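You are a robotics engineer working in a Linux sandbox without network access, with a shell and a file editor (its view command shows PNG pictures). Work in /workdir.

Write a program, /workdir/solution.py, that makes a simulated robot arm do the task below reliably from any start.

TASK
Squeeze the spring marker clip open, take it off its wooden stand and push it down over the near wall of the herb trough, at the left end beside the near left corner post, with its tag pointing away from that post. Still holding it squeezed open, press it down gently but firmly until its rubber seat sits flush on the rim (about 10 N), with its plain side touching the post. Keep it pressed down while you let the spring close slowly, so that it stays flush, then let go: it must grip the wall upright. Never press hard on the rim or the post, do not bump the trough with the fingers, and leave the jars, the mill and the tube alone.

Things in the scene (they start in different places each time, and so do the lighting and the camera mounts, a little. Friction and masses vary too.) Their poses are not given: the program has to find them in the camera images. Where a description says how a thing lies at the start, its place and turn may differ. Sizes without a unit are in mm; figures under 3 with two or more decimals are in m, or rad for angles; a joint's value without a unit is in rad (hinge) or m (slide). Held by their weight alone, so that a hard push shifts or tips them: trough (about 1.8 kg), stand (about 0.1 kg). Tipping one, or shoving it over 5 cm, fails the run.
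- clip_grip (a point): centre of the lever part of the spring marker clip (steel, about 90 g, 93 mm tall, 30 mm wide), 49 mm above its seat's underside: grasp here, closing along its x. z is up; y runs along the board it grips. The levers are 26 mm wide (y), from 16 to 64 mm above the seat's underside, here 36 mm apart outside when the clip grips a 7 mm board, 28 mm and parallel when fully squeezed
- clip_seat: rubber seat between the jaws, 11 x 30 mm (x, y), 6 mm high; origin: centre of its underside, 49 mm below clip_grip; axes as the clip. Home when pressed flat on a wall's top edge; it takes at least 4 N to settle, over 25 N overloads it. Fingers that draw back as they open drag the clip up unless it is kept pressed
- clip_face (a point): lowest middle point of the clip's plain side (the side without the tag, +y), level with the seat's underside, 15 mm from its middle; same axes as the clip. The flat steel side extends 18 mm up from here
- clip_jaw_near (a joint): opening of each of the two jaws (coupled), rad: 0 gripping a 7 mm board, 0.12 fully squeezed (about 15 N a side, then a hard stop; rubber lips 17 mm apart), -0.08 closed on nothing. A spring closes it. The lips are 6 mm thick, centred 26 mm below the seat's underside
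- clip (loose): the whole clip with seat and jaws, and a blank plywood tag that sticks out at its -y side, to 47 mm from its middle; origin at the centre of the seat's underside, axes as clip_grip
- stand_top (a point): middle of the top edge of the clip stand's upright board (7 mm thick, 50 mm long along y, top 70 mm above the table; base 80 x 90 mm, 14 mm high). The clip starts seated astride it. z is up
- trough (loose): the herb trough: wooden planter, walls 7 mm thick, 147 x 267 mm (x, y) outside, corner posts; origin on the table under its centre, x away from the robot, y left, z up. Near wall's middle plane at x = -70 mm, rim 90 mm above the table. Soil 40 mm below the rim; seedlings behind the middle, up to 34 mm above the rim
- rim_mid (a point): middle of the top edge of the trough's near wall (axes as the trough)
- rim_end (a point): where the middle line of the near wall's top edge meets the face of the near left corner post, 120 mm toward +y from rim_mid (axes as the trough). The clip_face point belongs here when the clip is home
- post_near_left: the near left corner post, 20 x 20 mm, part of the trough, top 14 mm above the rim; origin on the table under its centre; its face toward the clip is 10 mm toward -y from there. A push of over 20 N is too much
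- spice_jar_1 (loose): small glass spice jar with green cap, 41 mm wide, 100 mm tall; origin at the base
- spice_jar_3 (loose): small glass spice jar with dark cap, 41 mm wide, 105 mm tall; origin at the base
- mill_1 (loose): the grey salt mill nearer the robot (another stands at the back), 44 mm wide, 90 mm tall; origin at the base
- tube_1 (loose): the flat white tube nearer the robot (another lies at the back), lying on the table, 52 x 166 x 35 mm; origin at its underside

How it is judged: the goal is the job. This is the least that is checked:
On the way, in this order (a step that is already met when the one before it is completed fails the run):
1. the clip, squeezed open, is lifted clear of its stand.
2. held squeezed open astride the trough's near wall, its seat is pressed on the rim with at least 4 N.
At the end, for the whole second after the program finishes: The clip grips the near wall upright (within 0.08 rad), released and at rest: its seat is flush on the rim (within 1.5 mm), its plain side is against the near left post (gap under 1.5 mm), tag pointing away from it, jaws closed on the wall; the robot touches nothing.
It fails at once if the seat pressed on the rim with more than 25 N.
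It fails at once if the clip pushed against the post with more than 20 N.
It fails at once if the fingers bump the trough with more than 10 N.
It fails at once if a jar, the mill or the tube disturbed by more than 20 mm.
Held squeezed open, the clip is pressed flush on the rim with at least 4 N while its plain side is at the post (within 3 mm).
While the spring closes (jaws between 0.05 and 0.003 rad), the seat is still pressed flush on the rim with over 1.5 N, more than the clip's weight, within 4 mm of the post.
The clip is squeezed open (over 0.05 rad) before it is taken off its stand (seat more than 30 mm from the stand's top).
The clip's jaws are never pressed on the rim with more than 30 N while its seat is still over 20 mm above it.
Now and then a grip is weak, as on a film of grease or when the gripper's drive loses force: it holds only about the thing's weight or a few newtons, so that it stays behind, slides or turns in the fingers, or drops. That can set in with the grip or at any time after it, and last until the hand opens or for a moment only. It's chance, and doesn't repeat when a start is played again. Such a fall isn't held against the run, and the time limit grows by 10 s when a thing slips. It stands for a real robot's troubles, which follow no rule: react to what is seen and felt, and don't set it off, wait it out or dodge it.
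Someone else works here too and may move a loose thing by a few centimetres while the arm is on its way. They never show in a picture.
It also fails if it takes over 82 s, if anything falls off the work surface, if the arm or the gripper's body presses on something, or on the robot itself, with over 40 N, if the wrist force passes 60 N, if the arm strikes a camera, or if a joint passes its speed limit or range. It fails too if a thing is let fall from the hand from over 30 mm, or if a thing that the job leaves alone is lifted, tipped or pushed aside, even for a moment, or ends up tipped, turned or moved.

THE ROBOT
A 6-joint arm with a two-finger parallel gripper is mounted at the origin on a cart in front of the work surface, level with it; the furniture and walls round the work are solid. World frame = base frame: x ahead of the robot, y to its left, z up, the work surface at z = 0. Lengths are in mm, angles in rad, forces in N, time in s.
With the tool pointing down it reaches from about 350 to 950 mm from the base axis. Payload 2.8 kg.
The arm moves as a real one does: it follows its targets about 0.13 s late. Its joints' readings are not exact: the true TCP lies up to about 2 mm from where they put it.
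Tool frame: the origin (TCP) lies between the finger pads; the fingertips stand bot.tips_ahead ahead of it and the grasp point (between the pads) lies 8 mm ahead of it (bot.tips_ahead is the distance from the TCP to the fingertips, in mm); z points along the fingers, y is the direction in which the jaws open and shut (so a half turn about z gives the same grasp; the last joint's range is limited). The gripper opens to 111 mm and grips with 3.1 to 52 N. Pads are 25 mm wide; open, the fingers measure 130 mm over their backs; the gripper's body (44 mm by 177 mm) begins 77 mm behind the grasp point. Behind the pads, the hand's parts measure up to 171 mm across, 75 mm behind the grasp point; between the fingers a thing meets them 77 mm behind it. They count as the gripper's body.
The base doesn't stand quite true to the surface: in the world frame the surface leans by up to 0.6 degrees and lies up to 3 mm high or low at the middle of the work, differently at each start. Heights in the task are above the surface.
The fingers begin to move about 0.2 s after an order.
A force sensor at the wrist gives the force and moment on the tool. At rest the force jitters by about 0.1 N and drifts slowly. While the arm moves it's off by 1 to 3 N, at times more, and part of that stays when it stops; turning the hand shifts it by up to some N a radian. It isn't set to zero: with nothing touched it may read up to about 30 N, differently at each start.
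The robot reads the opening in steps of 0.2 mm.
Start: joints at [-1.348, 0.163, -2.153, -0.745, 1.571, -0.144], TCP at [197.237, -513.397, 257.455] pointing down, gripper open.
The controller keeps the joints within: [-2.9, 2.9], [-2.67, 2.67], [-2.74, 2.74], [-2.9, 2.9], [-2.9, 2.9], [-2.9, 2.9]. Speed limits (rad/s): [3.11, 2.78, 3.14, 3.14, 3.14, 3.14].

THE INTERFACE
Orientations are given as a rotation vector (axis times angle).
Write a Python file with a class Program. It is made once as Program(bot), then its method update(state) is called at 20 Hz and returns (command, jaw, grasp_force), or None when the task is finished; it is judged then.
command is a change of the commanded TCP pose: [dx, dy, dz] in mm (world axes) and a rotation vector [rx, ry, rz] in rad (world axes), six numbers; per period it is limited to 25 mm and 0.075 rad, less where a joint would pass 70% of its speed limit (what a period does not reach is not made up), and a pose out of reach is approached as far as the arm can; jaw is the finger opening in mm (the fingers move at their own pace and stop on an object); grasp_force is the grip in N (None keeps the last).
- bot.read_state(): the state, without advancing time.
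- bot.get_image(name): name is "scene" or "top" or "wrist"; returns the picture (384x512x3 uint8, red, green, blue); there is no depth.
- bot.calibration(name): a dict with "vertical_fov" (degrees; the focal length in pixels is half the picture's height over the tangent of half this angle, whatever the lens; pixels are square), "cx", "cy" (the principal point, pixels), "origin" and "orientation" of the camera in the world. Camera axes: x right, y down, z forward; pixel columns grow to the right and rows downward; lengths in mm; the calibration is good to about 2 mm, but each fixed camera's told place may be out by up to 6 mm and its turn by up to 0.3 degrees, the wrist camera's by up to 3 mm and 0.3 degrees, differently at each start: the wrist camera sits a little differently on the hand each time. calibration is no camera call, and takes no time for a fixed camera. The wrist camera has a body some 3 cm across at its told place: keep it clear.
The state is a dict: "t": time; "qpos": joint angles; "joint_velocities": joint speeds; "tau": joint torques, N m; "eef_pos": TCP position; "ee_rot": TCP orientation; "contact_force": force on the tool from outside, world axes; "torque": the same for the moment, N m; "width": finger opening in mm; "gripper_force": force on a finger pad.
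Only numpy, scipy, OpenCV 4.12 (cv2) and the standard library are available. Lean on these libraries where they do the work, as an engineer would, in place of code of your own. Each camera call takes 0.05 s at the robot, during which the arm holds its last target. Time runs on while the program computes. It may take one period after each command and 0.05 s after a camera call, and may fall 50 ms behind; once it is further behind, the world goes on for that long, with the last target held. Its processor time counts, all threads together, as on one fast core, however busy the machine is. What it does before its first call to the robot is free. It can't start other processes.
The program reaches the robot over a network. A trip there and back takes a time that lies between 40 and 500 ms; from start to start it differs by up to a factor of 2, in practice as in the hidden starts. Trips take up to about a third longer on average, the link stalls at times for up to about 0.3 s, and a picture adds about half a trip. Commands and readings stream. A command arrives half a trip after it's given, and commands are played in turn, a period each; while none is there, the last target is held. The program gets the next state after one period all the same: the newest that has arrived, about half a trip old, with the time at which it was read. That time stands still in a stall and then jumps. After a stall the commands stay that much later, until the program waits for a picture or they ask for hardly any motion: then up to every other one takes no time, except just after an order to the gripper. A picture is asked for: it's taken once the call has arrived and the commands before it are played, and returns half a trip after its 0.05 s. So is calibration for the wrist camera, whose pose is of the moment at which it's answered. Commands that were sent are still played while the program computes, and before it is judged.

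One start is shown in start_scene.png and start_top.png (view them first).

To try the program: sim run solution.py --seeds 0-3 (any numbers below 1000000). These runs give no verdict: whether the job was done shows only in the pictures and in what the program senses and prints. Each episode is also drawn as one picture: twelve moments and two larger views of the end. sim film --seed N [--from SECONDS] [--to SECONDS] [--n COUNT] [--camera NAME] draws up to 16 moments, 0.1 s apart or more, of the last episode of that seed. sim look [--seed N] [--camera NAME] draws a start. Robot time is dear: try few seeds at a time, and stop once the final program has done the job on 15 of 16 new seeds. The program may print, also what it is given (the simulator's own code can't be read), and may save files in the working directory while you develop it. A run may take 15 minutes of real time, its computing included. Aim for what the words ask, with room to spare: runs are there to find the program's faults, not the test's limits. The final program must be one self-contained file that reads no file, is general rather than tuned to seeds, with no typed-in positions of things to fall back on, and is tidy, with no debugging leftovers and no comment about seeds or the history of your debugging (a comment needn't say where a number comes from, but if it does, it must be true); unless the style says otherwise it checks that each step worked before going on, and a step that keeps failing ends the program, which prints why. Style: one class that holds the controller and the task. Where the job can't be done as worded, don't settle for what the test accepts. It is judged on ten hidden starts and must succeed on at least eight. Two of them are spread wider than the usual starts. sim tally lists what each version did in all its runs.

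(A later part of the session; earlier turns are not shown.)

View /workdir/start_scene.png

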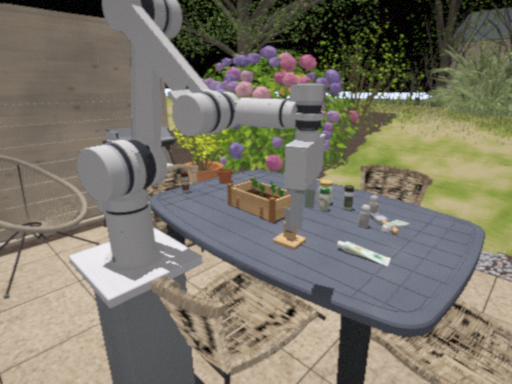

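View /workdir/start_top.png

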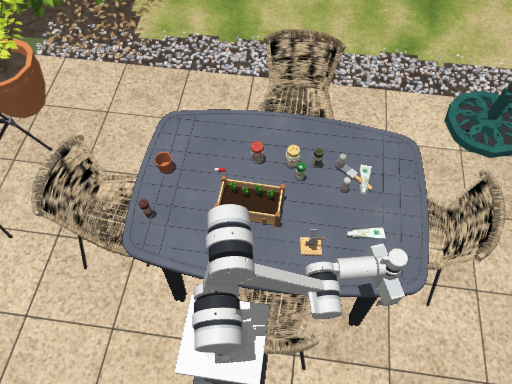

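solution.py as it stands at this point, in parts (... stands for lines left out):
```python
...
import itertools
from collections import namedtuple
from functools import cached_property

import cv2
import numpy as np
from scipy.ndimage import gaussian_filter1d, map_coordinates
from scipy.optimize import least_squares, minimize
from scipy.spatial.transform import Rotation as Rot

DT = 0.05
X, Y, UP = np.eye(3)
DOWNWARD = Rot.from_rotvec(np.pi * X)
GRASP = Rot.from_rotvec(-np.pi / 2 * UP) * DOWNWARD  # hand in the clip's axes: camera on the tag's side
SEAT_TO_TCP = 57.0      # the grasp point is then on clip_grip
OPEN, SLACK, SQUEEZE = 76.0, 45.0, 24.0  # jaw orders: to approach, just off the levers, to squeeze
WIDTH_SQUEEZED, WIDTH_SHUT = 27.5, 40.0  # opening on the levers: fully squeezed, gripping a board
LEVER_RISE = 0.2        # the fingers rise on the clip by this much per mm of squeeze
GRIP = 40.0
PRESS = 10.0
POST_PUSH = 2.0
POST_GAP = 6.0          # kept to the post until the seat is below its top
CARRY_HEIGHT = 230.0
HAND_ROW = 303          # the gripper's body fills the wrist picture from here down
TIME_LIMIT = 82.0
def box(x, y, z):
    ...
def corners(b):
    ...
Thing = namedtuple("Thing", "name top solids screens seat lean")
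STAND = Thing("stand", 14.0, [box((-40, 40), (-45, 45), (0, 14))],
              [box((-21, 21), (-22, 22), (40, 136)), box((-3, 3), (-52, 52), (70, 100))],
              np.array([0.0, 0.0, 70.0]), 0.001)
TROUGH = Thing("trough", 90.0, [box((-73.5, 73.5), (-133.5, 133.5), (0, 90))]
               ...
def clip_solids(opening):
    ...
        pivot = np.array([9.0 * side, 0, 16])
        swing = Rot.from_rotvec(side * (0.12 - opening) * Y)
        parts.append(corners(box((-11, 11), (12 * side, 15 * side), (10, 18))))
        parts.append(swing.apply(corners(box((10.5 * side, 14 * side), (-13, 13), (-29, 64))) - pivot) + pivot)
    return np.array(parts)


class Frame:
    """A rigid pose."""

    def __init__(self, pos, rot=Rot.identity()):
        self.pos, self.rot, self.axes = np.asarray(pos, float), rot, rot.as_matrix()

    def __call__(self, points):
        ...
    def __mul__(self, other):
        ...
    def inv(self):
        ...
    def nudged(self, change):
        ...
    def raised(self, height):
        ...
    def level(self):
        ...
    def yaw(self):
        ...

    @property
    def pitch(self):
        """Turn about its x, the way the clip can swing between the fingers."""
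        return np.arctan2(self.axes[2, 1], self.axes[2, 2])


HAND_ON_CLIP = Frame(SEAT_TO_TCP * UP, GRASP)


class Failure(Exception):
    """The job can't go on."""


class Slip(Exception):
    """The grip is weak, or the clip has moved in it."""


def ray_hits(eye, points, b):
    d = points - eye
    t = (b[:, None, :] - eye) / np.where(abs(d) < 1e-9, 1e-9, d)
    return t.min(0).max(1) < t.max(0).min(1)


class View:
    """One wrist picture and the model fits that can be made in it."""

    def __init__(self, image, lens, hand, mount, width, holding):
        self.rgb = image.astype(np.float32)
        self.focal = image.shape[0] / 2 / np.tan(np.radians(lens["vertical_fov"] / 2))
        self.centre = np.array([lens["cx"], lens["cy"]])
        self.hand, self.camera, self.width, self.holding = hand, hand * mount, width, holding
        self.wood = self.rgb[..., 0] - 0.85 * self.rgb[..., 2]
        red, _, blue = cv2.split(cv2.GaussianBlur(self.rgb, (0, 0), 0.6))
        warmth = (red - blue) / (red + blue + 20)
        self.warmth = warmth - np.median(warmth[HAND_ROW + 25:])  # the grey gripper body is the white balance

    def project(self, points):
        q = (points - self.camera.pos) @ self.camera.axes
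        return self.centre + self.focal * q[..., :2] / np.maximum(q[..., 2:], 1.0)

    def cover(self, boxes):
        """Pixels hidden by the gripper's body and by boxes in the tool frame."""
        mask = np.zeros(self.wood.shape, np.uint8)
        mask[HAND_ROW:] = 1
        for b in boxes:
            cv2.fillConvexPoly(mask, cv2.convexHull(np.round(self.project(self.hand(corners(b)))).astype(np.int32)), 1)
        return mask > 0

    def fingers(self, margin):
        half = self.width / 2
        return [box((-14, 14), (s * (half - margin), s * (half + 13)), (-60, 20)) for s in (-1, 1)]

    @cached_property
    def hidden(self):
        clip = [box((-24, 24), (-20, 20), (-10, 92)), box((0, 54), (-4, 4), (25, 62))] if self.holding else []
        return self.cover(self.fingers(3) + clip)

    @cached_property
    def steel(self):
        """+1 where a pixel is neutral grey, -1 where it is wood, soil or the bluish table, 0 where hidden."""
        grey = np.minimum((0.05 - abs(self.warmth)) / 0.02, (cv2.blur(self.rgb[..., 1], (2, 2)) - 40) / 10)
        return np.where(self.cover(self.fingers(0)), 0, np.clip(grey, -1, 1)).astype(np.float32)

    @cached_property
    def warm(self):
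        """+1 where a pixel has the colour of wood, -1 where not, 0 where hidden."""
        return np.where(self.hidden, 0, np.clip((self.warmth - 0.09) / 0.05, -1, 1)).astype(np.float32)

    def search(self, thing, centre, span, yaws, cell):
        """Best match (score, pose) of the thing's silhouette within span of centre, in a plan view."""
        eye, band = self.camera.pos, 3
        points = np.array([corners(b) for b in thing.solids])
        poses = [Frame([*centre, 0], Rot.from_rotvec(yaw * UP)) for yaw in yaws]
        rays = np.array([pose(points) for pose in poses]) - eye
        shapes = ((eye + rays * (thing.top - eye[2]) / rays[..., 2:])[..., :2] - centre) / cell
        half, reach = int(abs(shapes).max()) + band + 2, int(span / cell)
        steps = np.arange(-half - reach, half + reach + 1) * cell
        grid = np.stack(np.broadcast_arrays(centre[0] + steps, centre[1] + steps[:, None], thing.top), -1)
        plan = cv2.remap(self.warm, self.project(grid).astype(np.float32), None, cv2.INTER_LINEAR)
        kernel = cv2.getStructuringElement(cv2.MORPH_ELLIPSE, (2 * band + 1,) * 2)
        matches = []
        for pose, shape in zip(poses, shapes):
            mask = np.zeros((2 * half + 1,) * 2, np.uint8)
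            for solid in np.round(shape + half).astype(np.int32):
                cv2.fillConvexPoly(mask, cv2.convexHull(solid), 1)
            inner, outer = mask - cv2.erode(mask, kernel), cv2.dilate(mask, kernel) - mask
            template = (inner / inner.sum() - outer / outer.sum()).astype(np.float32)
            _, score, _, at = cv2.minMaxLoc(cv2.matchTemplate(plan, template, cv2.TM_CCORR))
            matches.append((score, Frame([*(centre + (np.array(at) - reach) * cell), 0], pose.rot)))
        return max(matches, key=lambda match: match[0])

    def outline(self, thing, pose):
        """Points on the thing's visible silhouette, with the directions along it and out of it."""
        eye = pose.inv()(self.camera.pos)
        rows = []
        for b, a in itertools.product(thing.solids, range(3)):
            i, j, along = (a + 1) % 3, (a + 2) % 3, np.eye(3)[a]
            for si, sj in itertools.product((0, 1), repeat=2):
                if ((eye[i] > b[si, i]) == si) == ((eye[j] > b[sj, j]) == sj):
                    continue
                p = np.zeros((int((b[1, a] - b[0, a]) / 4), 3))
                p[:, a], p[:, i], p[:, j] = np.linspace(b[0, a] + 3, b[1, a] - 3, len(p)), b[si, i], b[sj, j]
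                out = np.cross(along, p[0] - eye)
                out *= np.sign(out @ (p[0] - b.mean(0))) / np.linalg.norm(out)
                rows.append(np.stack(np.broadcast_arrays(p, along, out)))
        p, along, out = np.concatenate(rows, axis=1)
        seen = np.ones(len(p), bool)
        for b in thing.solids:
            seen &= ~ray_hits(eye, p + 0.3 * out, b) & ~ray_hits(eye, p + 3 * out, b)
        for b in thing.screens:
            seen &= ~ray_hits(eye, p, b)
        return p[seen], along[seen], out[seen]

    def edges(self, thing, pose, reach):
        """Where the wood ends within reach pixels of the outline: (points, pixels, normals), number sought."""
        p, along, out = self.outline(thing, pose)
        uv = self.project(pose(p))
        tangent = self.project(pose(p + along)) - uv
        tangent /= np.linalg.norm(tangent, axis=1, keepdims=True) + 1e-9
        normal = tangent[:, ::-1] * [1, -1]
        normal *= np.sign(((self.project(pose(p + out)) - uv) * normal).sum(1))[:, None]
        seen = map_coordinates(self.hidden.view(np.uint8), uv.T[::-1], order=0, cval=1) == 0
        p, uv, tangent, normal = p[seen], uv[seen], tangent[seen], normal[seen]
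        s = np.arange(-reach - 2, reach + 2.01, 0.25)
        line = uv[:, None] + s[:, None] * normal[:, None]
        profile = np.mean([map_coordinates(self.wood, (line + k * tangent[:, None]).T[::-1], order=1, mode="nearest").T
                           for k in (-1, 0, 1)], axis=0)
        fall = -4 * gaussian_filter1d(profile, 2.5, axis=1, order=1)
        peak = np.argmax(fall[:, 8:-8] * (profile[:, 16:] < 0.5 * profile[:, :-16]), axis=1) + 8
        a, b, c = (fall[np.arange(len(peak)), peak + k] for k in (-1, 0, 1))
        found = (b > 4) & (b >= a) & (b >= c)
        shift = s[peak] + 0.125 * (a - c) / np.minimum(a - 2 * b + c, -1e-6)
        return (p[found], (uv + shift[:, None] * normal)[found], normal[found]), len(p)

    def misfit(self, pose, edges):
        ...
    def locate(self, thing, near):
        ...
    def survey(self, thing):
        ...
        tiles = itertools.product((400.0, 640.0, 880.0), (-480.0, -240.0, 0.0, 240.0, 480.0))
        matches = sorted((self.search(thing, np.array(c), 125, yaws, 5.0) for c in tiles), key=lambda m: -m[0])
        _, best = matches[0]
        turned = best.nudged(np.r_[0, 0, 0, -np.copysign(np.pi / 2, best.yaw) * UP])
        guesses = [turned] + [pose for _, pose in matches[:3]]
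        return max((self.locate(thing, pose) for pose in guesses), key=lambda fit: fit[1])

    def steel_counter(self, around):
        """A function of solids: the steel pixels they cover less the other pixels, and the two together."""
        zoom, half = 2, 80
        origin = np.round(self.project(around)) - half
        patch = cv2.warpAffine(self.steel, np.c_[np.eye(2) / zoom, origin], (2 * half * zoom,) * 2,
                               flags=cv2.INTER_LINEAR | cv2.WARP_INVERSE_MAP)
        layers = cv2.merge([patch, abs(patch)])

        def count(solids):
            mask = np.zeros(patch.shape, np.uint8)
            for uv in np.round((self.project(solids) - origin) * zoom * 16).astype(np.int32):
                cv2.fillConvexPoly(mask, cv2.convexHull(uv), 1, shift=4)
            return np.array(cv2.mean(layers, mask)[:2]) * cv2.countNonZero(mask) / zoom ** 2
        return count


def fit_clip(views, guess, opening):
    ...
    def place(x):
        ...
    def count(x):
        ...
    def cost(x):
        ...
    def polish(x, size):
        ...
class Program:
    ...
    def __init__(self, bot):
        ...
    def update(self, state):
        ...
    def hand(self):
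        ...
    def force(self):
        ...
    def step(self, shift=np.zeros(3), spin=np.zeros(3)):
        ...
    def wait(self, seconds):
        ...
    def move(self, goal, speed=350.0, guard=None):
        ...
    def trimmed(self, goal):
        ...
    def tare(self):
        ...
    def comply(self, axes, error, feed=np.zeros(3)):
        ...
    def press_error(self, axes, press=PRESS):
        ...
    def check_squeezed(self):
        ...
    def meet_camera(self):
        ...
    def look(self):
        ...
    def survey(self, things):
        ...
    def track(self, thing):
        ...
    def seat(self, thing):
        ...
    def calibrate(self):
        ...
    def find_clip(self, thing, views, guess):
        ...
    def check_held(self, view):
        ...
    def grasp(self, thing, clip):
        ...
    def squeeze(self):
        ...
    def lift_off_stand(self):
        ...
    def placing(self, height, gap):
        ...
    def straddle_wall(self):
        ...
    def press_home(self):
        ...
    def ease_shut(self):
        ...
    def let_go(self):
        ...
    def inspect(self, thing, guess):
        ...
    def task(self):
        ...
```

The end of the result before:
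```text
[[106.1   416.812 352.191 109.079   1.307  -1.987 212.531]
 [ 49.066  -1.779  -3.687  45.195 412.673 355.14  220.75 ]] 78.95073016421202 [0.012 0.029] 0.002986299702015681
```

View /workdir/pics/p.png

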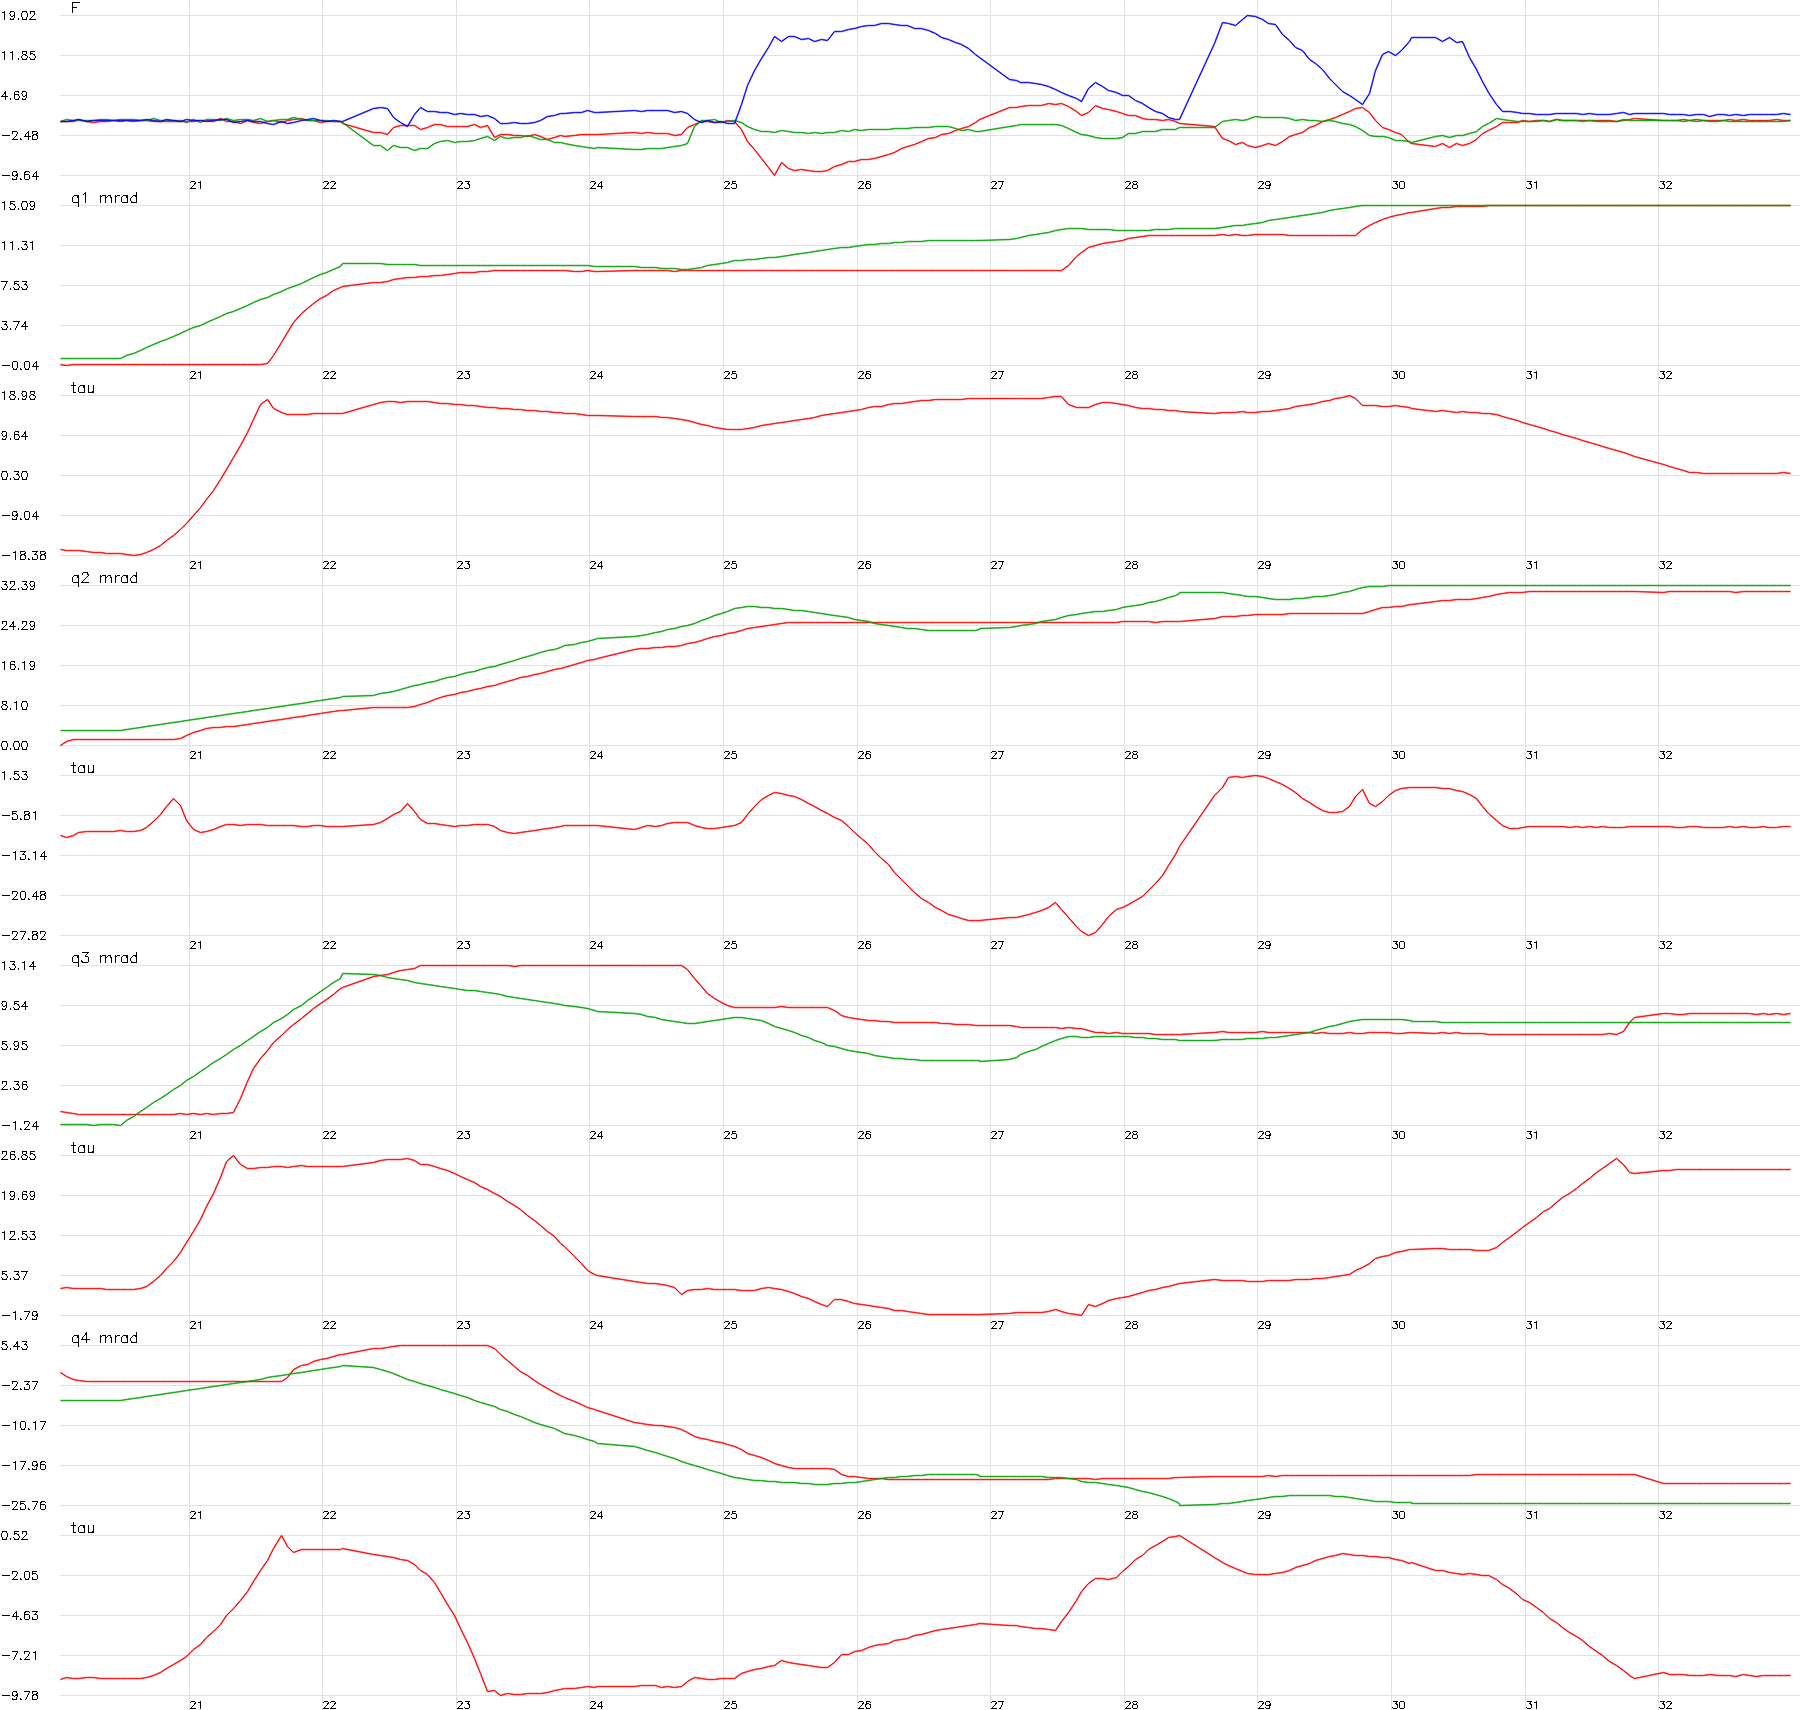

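```bash
cd /workdir; cat > lib.py <<'E'
from solution import *
import pickle,glob,time
np.set_printoptions(precision=3,suppress=True,linewidth=170)
def load(n):
    rec,log,(mp,mr,poses)=pickle.load(open(glob.glob('data/*'+n+'*')[0],'rb'))
    m=Frame(mp,Rot.from_rotvec(mr))
    V=[View(im,c,Frame(st['eef_pos'],Rot.from_rotvec(st['ee_rot'])),m,st['width'],st['width']<45) for im,c,st in rec]
    return V,{k:Frame(p,Rot.from_rotvec(r)) for k,(p,r) in poses.items()},log
def overlay(v,clip,a,K=3,H=65):
    o=np.round(v.project(clip(25*UP)))-H; M=np.c_[np.eye(2)/K,o]; w=lambda i:cv2.warpAffine(i,M,(2*H*K,)*2,flags=cv2.INTER_LINEAR|cv2.WARP_INVERSE_MAP)
    im=w(v.rgb[:,:,::-1].astype(np.uint8)); g=cv2.cvtColor((w(v.steel)*127+128).astype(np.uint8),8); m=np.zeros(g.shape[:2],np.uint8)
    for u in v.project(clip(clip_solids(a))): cv2.fillConvexPoly(m,cv2.convexHull(np.round((u-o)*K*8).astype(np.int32)),1,shift=3)
    for i in(im,g): cv2.drawContours(i,cv2.findContours(m,1,1)[0],-1,(0,255,0))
    return np.vstack([im,g])
def sheet(out,n=5,path='pics/m.png'):
    out=out+[out[0]*0]*(-len(out)%n); cv2.imwrite(path,np.vstack([np.hstack(out[i:i+n]) for i in range(0,len(out),n)]))
E
cat > c.py <<'E'
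from lib import *
out=[]
V,P,_=load('r001')
for v in V[4:8]: out.append(overlay(v,v.hand*HAND_ON_CLIP.inv(),.12 if v.holding else 0))
V,P,_=load('r003'); out.append(overlay(V[5],V[5].hand*HAND_ON_CLIP.inv(),.12))
for n in('r002','r003'):
    V,P,_=load(n); T,_=V[7].locate(TROUGH,P['trough'])
    for v in V[8:10]: out.append(overlay(v,(T*Frame(TROUGH.seat)).level(),0))
out.append(overlay(V[7],V[7].hand*HAND_ON_CLIP.inv(),.12))
sheet(out)
E
python3 c.py
```

View /workdir/pics/m.png

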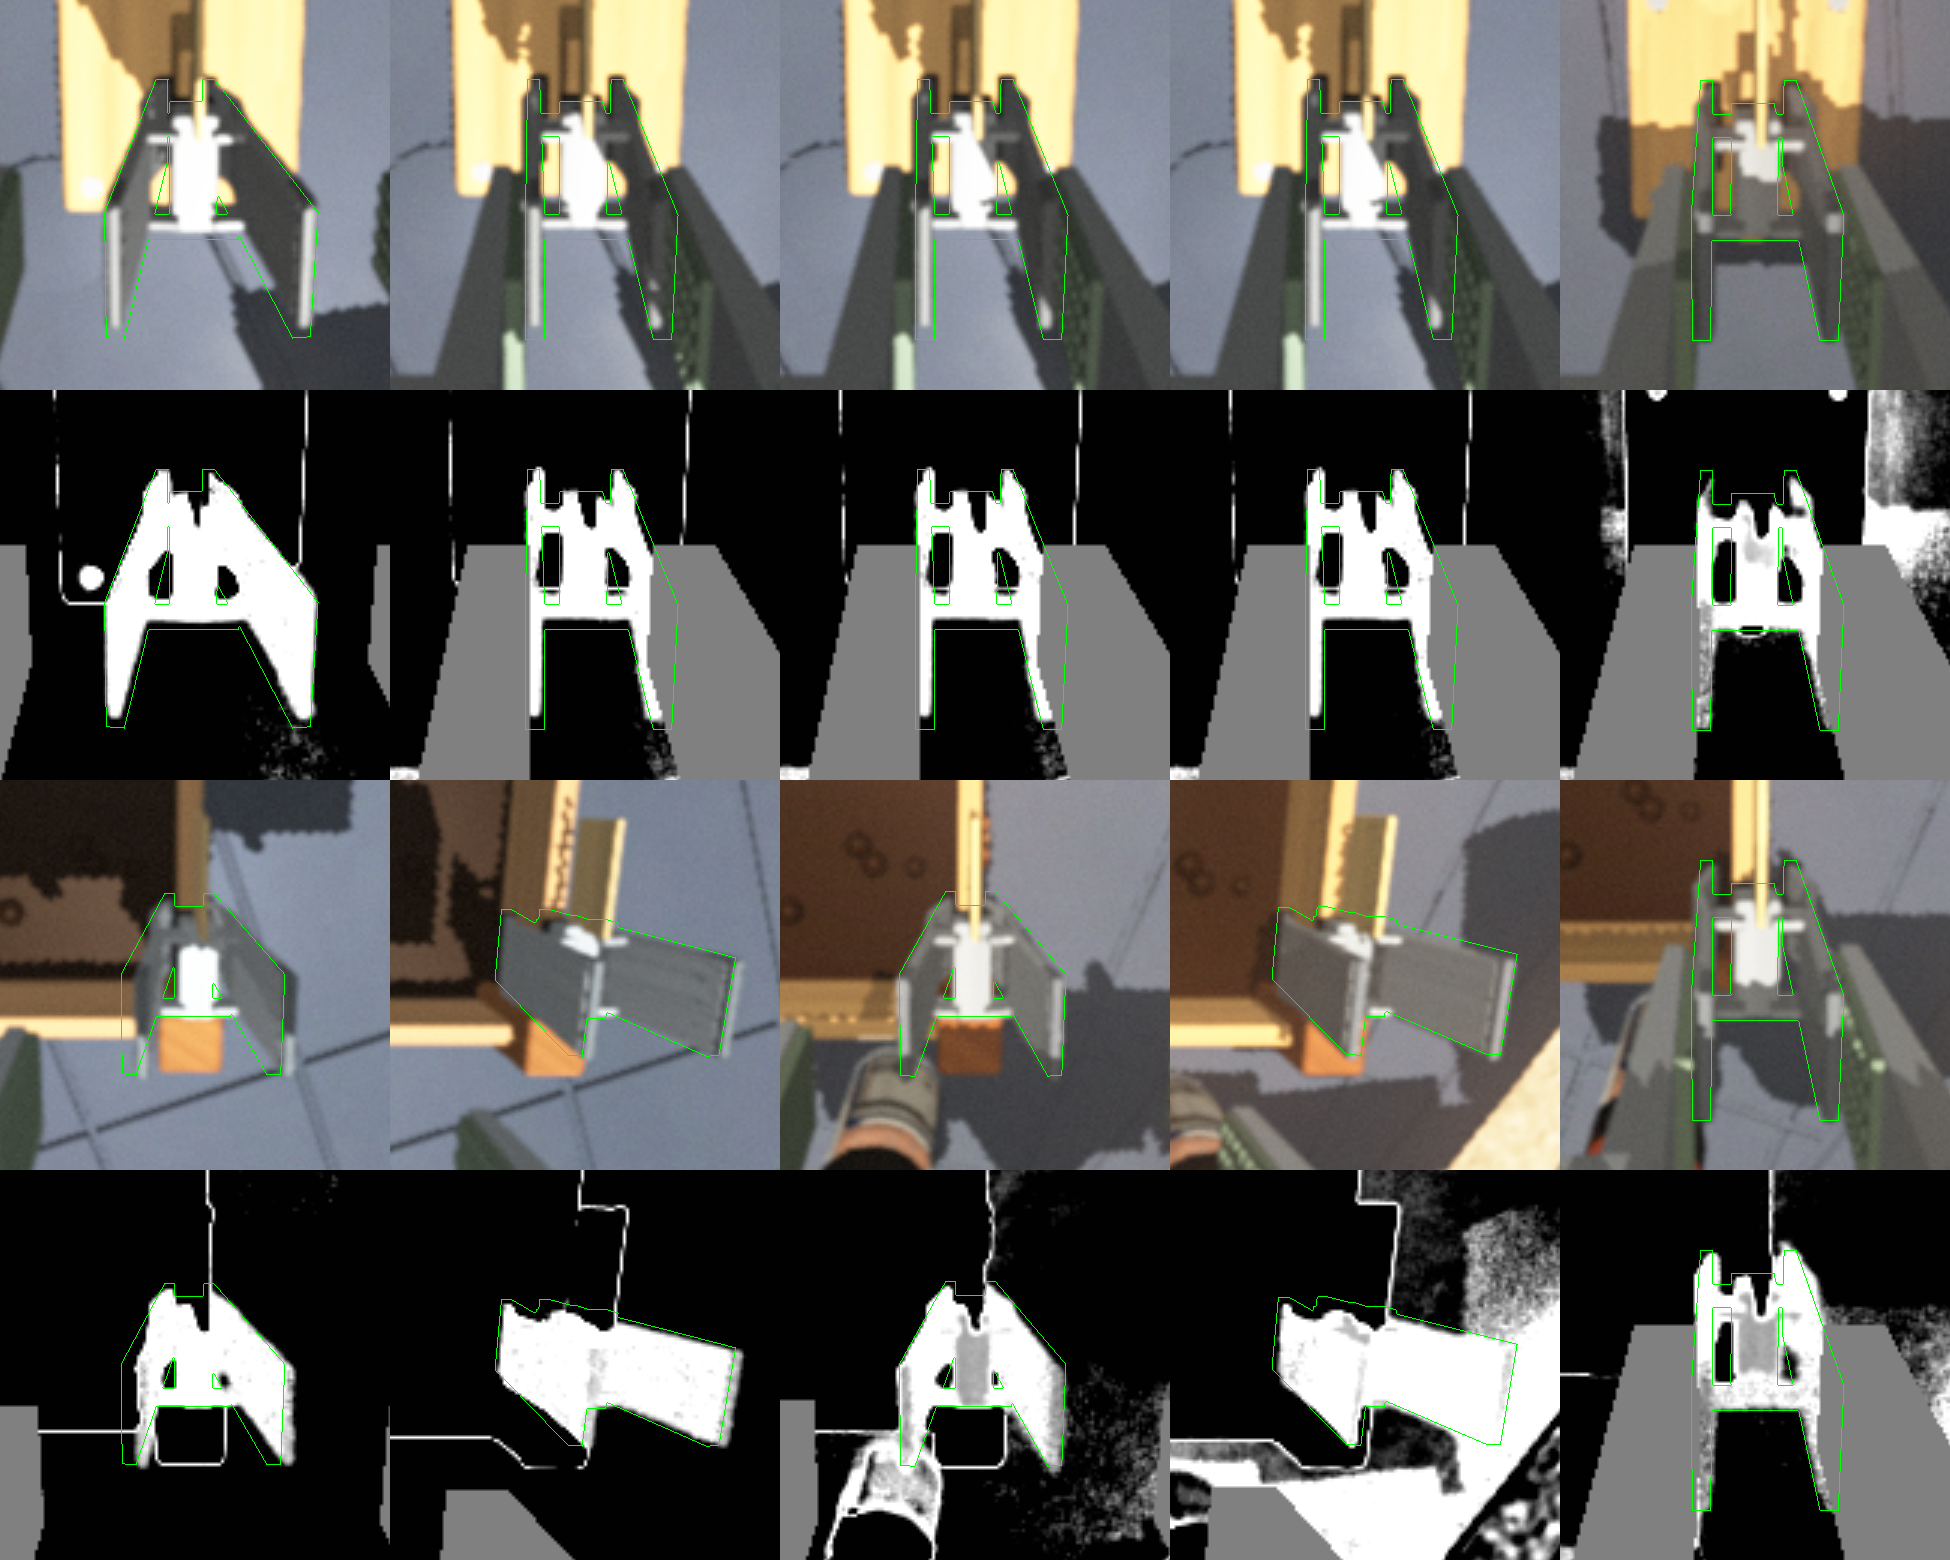

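```bash
cd /workdir; python3 - <<'E'
s=open('solution.py').read()
def between(a,b,new):
    global s
    i=s.index(a); j=s.index(b,i); s=s[:i]+new+s[j:]
between('def box(x','class Frame','')
between('HAND_ON_CLIP = ','class Failure','''class Box:
    """A box given by its extents along the axes of a frame."""

    def __init__(self, x, y, z, frame=Frame(np.zeros(3))):
        self.bounds, self.frame, self.inverse = np.array([sorted(x), sorted(y), sorted(z)], float).T, frame, frame.inv()
        self.corners = frame(np.array(list(itertools.product(*self.bounds.T))))

    def blocks(self, eye, points):
        """Whether the lines of sight from the eye through the points meet the box."""
        eye = self.inverse(eye)
        rays = self.inverse(points) - eye
        t = (self.bounds[:, None, :] - eye) / np.where(abs(rays) < 1e-9, 1e-9, rays)
        return t.min(0).max(1) < t.max(0).min(1)

    def silhouette(self, eye, spacing):
        """For each edge that outlines the box from the eye: points on it, the direction along it and out of it."""
        eye, b = self.inverse(eye), self.bounds
        for a, si, sj in itertools.product(range(3), (0, 1), (0, 1)):
            i, j, along = (a + 1) % 3, (a + 2) % 3, np.eye(3)[a]
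            if ((eye[i] > b[si, i]) == si) == ((eye[j] > b[sj, j]) == sj):
                continue
            count = max(int((b[1, a] - b[0, a]) / spacing), 1)
            p = np.zeros((count, 3))
            p[:, a] = b[:, a].mean() + (np.arange(count) - (count - 1) / 2) * spacing
            p[:, i], p[:, j] = b[si, i], b[sj, j]
            out = np.cross(along, p[0] - eye)
            out *= np.sign(out @ (p[0] - b.mean(0))) / np.linalg.norm(out)
            yield np.stack(np.broadcast_arrays(self.frame(p), self.frame.axes @ along, self.frame.axes @ out))


# A thing in its own frame: its solids and what may stand in front of them. The wooden ones also have the height
# of their outline, the clip's place on them and the lean that a single picture may give them.
Thing = namedtuple("Thing", "name solids screens top seat lean", defaults=[None] * 3)
STAND = Thing("stand", [Box((-40, 40), (-45, 45), (0, 14))],
              [Box((-21, 21), (-22, 22), (40, 136)), Box((-3, 3), (-52, 52), (70, 100))],
              14.0, np.array([0.0, 0.0, 70.0]), 0.001)
TROUGH = Thing("trough", [Box((-73.5, 73.5), (-133.5, 133.5), (0, 90))]
               + [Box((x - 9.4, x + 9.4), (y - 9.4, y + 9.4), (0, 104))  # the 20 mm posts look a little narrower
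                  for x in (-70, 70) for y in (-130, 130)],
               [Box((-82, -73), (-12, 12), (10, 80)), Box((-91, -49), (55, 122), (60, 156))],
               90.0, np.array([-70.0, 105.0, 90.0]), 0.004)


def clip_model(opening):
    """The clip's steel parts at a given jaw angle, screened by its tag."""
    solids = [Box((-5.5, 5.5), (-15, 15), (0, 18))]
    for side in (-1, 1):
        pivot = np.array([9.0 * side, 0, 16])
        swing = Frame(pivot, Rot.from_rotvec(side * (0.12 - opening) * Y)) * Frame(-pivot)
        solids.append(Box((-11, 11), (12 * side, 15 * side), (10, 18)))
        solids.append(Box((10.5 * side, 14 * side), (-13, 13), (-29, 64), swing))
    return Thing("clip", solids, [Box((-2, 2), (-47, -15), (4, 26))])


CLIP_SHUT, CLIP_SQUEEZED = clip_model(0.0), clip_model(0.12)
HAND_ON_CLIP = Frame(SEAT_TO_TCP * UP, GRASP)


''')
between('def ray_hits','class View','')
s=s.replace("self.hand(corners(b))","self.hand(b.corners)").replace("[box(","[Box(").replace(", box(",", Box(").replace("[corners(b) for b in thing.solids]","[b.corners for b in thing.solids]")
between('    @cached_property\n    def steel','    @cached_property\n    def warm','')
between('    def outline','        s = np.arange(-reach','''    def outline(self, thing, pose, hidden, spacing):
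        """The thing's visible silhouette: points in its own frame, their pixels, and outward image normals."""
        eye = pose.inv()(self.camera.pos)
        p, along, out = np.concatenate([edge for b in thing.solids for edge in b.silhouette(eye, spacing)], axis=1)
        uv = self.project(pose(p))
        normal = (self.project(pose(p + along)) - uv)[:, ::-1] * [1, -1]
        normal /= np.linalg.norm(normal, axis=1, keepdims=True) + 1e-9
        normal *= np.sign(((self.project(pose(p + out)) - uv) * normal).sum(1))[:, None]
        seen = map_coordinates(hidden.view(np.uint8), uv.T[::-1], order=0, cval=1) == 0
        for b in thing.solids:
            seen &= ~b.blocks(eye, p + 0.3 * out) & ~b.blocks(eye, p + 3 * out)
        for b in thing.screens:
            seen &= ~b.blocks(eye, p)
        return p[seen], uv[seen], normal[seen]

    def edges(self, thing, pose, reach):
        """Where the wood ends within reach pixels of the outline: (points, pixels, normals), number sought."""
        p, uv, normal = self.outline(thing, pose, self.hidden, 4.0)
        tangent = normal[:, ::-1] * [1, -1]
''')
between('    def steel_counter','class Program','''    @cached_property
    def steel_edges(self):
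        """For each of 16 outward directions, how much each pixel looks like the border of a grey thing (0 to 1)."""
        shade = np.log(cv2.GaussianBlur(self.rgb[..., 1], (0, 0), 0.6) + 20)
        gradients = [cv2.Sobel(np.dstack([shade / 0.1, self.warmth / 0.025]), -1, *order, scale=1 / 8)
                     for order in ((1, 0), (0, 1))]
        grey = np.clip((0.08 - abs(self.warmth)) / 0.04, 0, 1)
        maps = []
        for angle in np.arange(16) * np.pi / 8:
            c, s = float(np.cos(angle)), float(np.sin(angle))
            contrast = cv2.magnitude(*cv2.split(c * gradients[0] + s * gradients[1]))
            inside = cv2.warpAffine(grey, np.array([[1, 0, 2 * c], [0, 1, 2 * s]]), grey.shape[::-1])
            maps.append(inside * contrast / (contrast + 1.5))
        return np.array(maps)

    def clip_evidence(self, model, pose):
        """A function from shifts and turns of the clip (about its middle) to the edge evidence along its outline."""
        points, _, normal = self.outline(model, pose, self.cover(self.fingers(0)), 2.0)
        direction = np.round(np.arctan2(normal[:, 1], normal[:, 0]) / (np.pi / 8)).astype(int) % 16
        height, width = self.wood.shape
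        stack = self.steel_edges.reshape(-1, width)

        def evidence(shifts, turns):
            uv = self.project(pose((points - CLIP_MIDDLE) @ turns.transpose(0, 2, 1) + (shifts + CLIP_MIDDLE)[:, None]))
            uv[..., 1] = np.clip(uv[..., 1], 0, HAND_ROW) + height * direction
            return cv2.remap(stack, uv.astype(np.float32), None, cv2.INTER_LINEAR)
        return evidence if len(points) else lambda shifts, turns: np.zeros((len(shifts), 0))


def fit_clip(views, model, pose, stages):
    """The clip's pose and the mean edge evidence for it, by grid searches that narrow from a first guess.

    A stage is (step, counts): the grid runs to counts[i] steps either way in x, y, z, pitch and roll.
    """
    fit = 0.0
    for step, counts in stages:
        grid = np.array(list(itertools.product(*[range(-n, n + 1) for n in counts]))) * step
        shifts, turns = grid[:, :3], Rot.from_rotvec(np.c_[grid[:, 3:] / 45, np.zeros(len(grid))])
        evidence = np.hstack([view.clip_evidence(model, pose)(shifts, turns.as_matrix()) for view in views])
        scores = evidence.sum(1) / (evidence.shape[1] + 5)
        best = np.argmax(scores - 0.001 * abs(grid).sum(1))
        pose, fit = pose * Frame(shifts[best] + CLIP_MIDDLE, turns[best]) * Frame(-CLIP_MIDDLE), scores[best]
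    return pose, fit


''')
s=s.replace("HAND_ON_CLIP = Frame","CLIP_MIDDLE = 25 * UP\nHAND_ON_CLIP = Frame")
s=s.replace('''        return np.arctan2(self.axes[2, 1], self.axes[2, 2])
''','''        return np.arctan2(self.axes[2, 1], self.axes[2, 2])

    @property
    def roll(self):
        """Turn about its y, the way the clip can lean off a wall."""
        return -np.arcsin(self.axes[2, 0])
''')
s=s.replace("import least_squares, minimize","import least_squares")
open('solution.py','w').write(s)
s=open('lib.py').read()
between('def overlay','def sheet','''def overlay(v,clip,M_,K=3,H=65):
    o=np.round(v.project(clip(25*UP)))-H; M=np.c_[np.eye(2)/K,o]; w=lambda i:cv2.warpAffine(i,M,(2*H*K,)*2,flags=cv2.INTER_LINEAR|cv2.WARP_INVERSE_MAP)
    im=w(v.rgb[:,:,::-1].astype(np.uint8))
    for u in v.outline(M_,clip,v.cover(v.fingers(0)),2.)[1]: cv2.circle(im,tuple(np.round((u-o)*K).astype(int)),1,(0,255,0),-1)
    return im
''')
open('lib.py','w').write(s)
E
cat > c.py <<'E'
from lib import *
out=[]
ST=[(2.,(1,4,3,3,0)),(1.,(1,2,2,2,2)),(.4,(2,2,2,2,2))]
def go(tag,vs,M,g):
    t=time.time();p,f=fit_clip(vs,M,g,ST); r=g.inv()*p; print(tag,r.pos,'%.3f %.3f fit %.2f  %.2fs'%(r.pitch,r.roll,f,time.time()-t))
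    out.append(overlay(vs[-1],p,M))
for n in('r001','r002','r003'):
    V,P,_=load(n); S=(P['stand']*Frame(STAND.seat)).level()
    go('side',V[1:2],CLIP_SHUT,S);go('both',V[1:3],CLIP_SHUT,S);go('pre',V[4:5],CLIP_SHUT,V[4].hand*HAND_ON_CLIP.inv())
    for v in V[5:8]: go('held',[v],CLIP_SQUEEZED,v.hand*HAND_ON_CLIP.inv())
    if len(V)>9:
        for v in V[6:10]: T,q=v.locate(TROUGH,P['trough']);print(T(TROUGH.seat),q)
        T,_=V[8].locate(TROUGH,P['trough']);T=(T*Frame(TROUGH.seat)).level()
        go('end',V[8:9],CLIP_SHUT,T);go('fin',V[8:10],CLIP_SHUT,T)
sheet(out)
E
python3 c.py
```

View /workdir/pics/m.png

```text
side [-1.644  0.4   -4.796] 0.000 0.018 fit 0.57  0.51s
both [0.222 1.342 1.603] 0.013 -0.009 fit 0.53  0.65s
pre [-0.4    0.564 -3.394] 0.022 0.000 fit 0.51  0.38s
held [-0.315  1.403 -7.15 ] 0.013 0.013 fit 0.54  0.31s
held [-0.315  1.403 -7.15 ] 0.013 0.013 fit 0.54  0.36s
held [-0.538  1.403 -7.146] 0.013 0.022 fit 0.54  0.39s
side [ 0.     4.222 -0.399] 0.009 0.000 fit 0.56  0.32s
both [0.351 4.622 3.203] 0.009 -0.013 fit 0.50  0.58s
pre [-1.778  0.222 -1.998] 0.009 -0.009 fit 0.50  0.35s
held [-1.222  1.111 -3.974] 0.044 0.009 fit 0.50  0.34s
held [-2.222  1.658 -6.397] -0.013 0.009 fit 0.43  0.33s
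held [-2.222  1.778 -5.998] -0.009 0.009 fit 0.42  0.36s
[554.267 239.719  97.329] 0.9655172413793104
[554.039 239.681  97.193] 0.9818181818181818
[555.703 241.066  97.028] 1.0
[555.399 240.39   97.376] 0.984375
end [-1.268 -0.803 -1.9  ] 0.004 -0.053 fit 0.52  0.36s
fin [-1.889 -0.402 -0.924] 0.022 -0.044 fit 0.51  0.60s
side [-3.354 -7.555  2.09 ] -0.022 0.062 fit 0.38  0.30s
both [-0.222 -6.     0.001] 0.000 0.009 fit 0.44  0.58s
pre [-0.222  0.138 -0.202] 0.022 0.009 fit 0.44  0.32s
held [-0.564 -0.568  1.679] 0.080 0.022 fit 0.42  0.34s
held [-1.333  1.    -1.998] 0.000 0.013 fit 0.40  0.33s
held [-0.822  0.6   -1.199] 0.000 0.009 fit 0.42  0.34s
[405.342 282.891  93.869] 0.954954954954955
[405.066 282.509  93.351] 0.9629629629629629
[405.585 284.495  93.617] 0.9702970297029703
[405.59  284.145  94.202] 0.9603174603174603
end [-0.178 -1.778  3.202] 0.009 -0.009 fit 0.50  0.34s
fin [-0.6   -0.684  0.802] 0.013 -0.000 fit 0.47  0.61s
```

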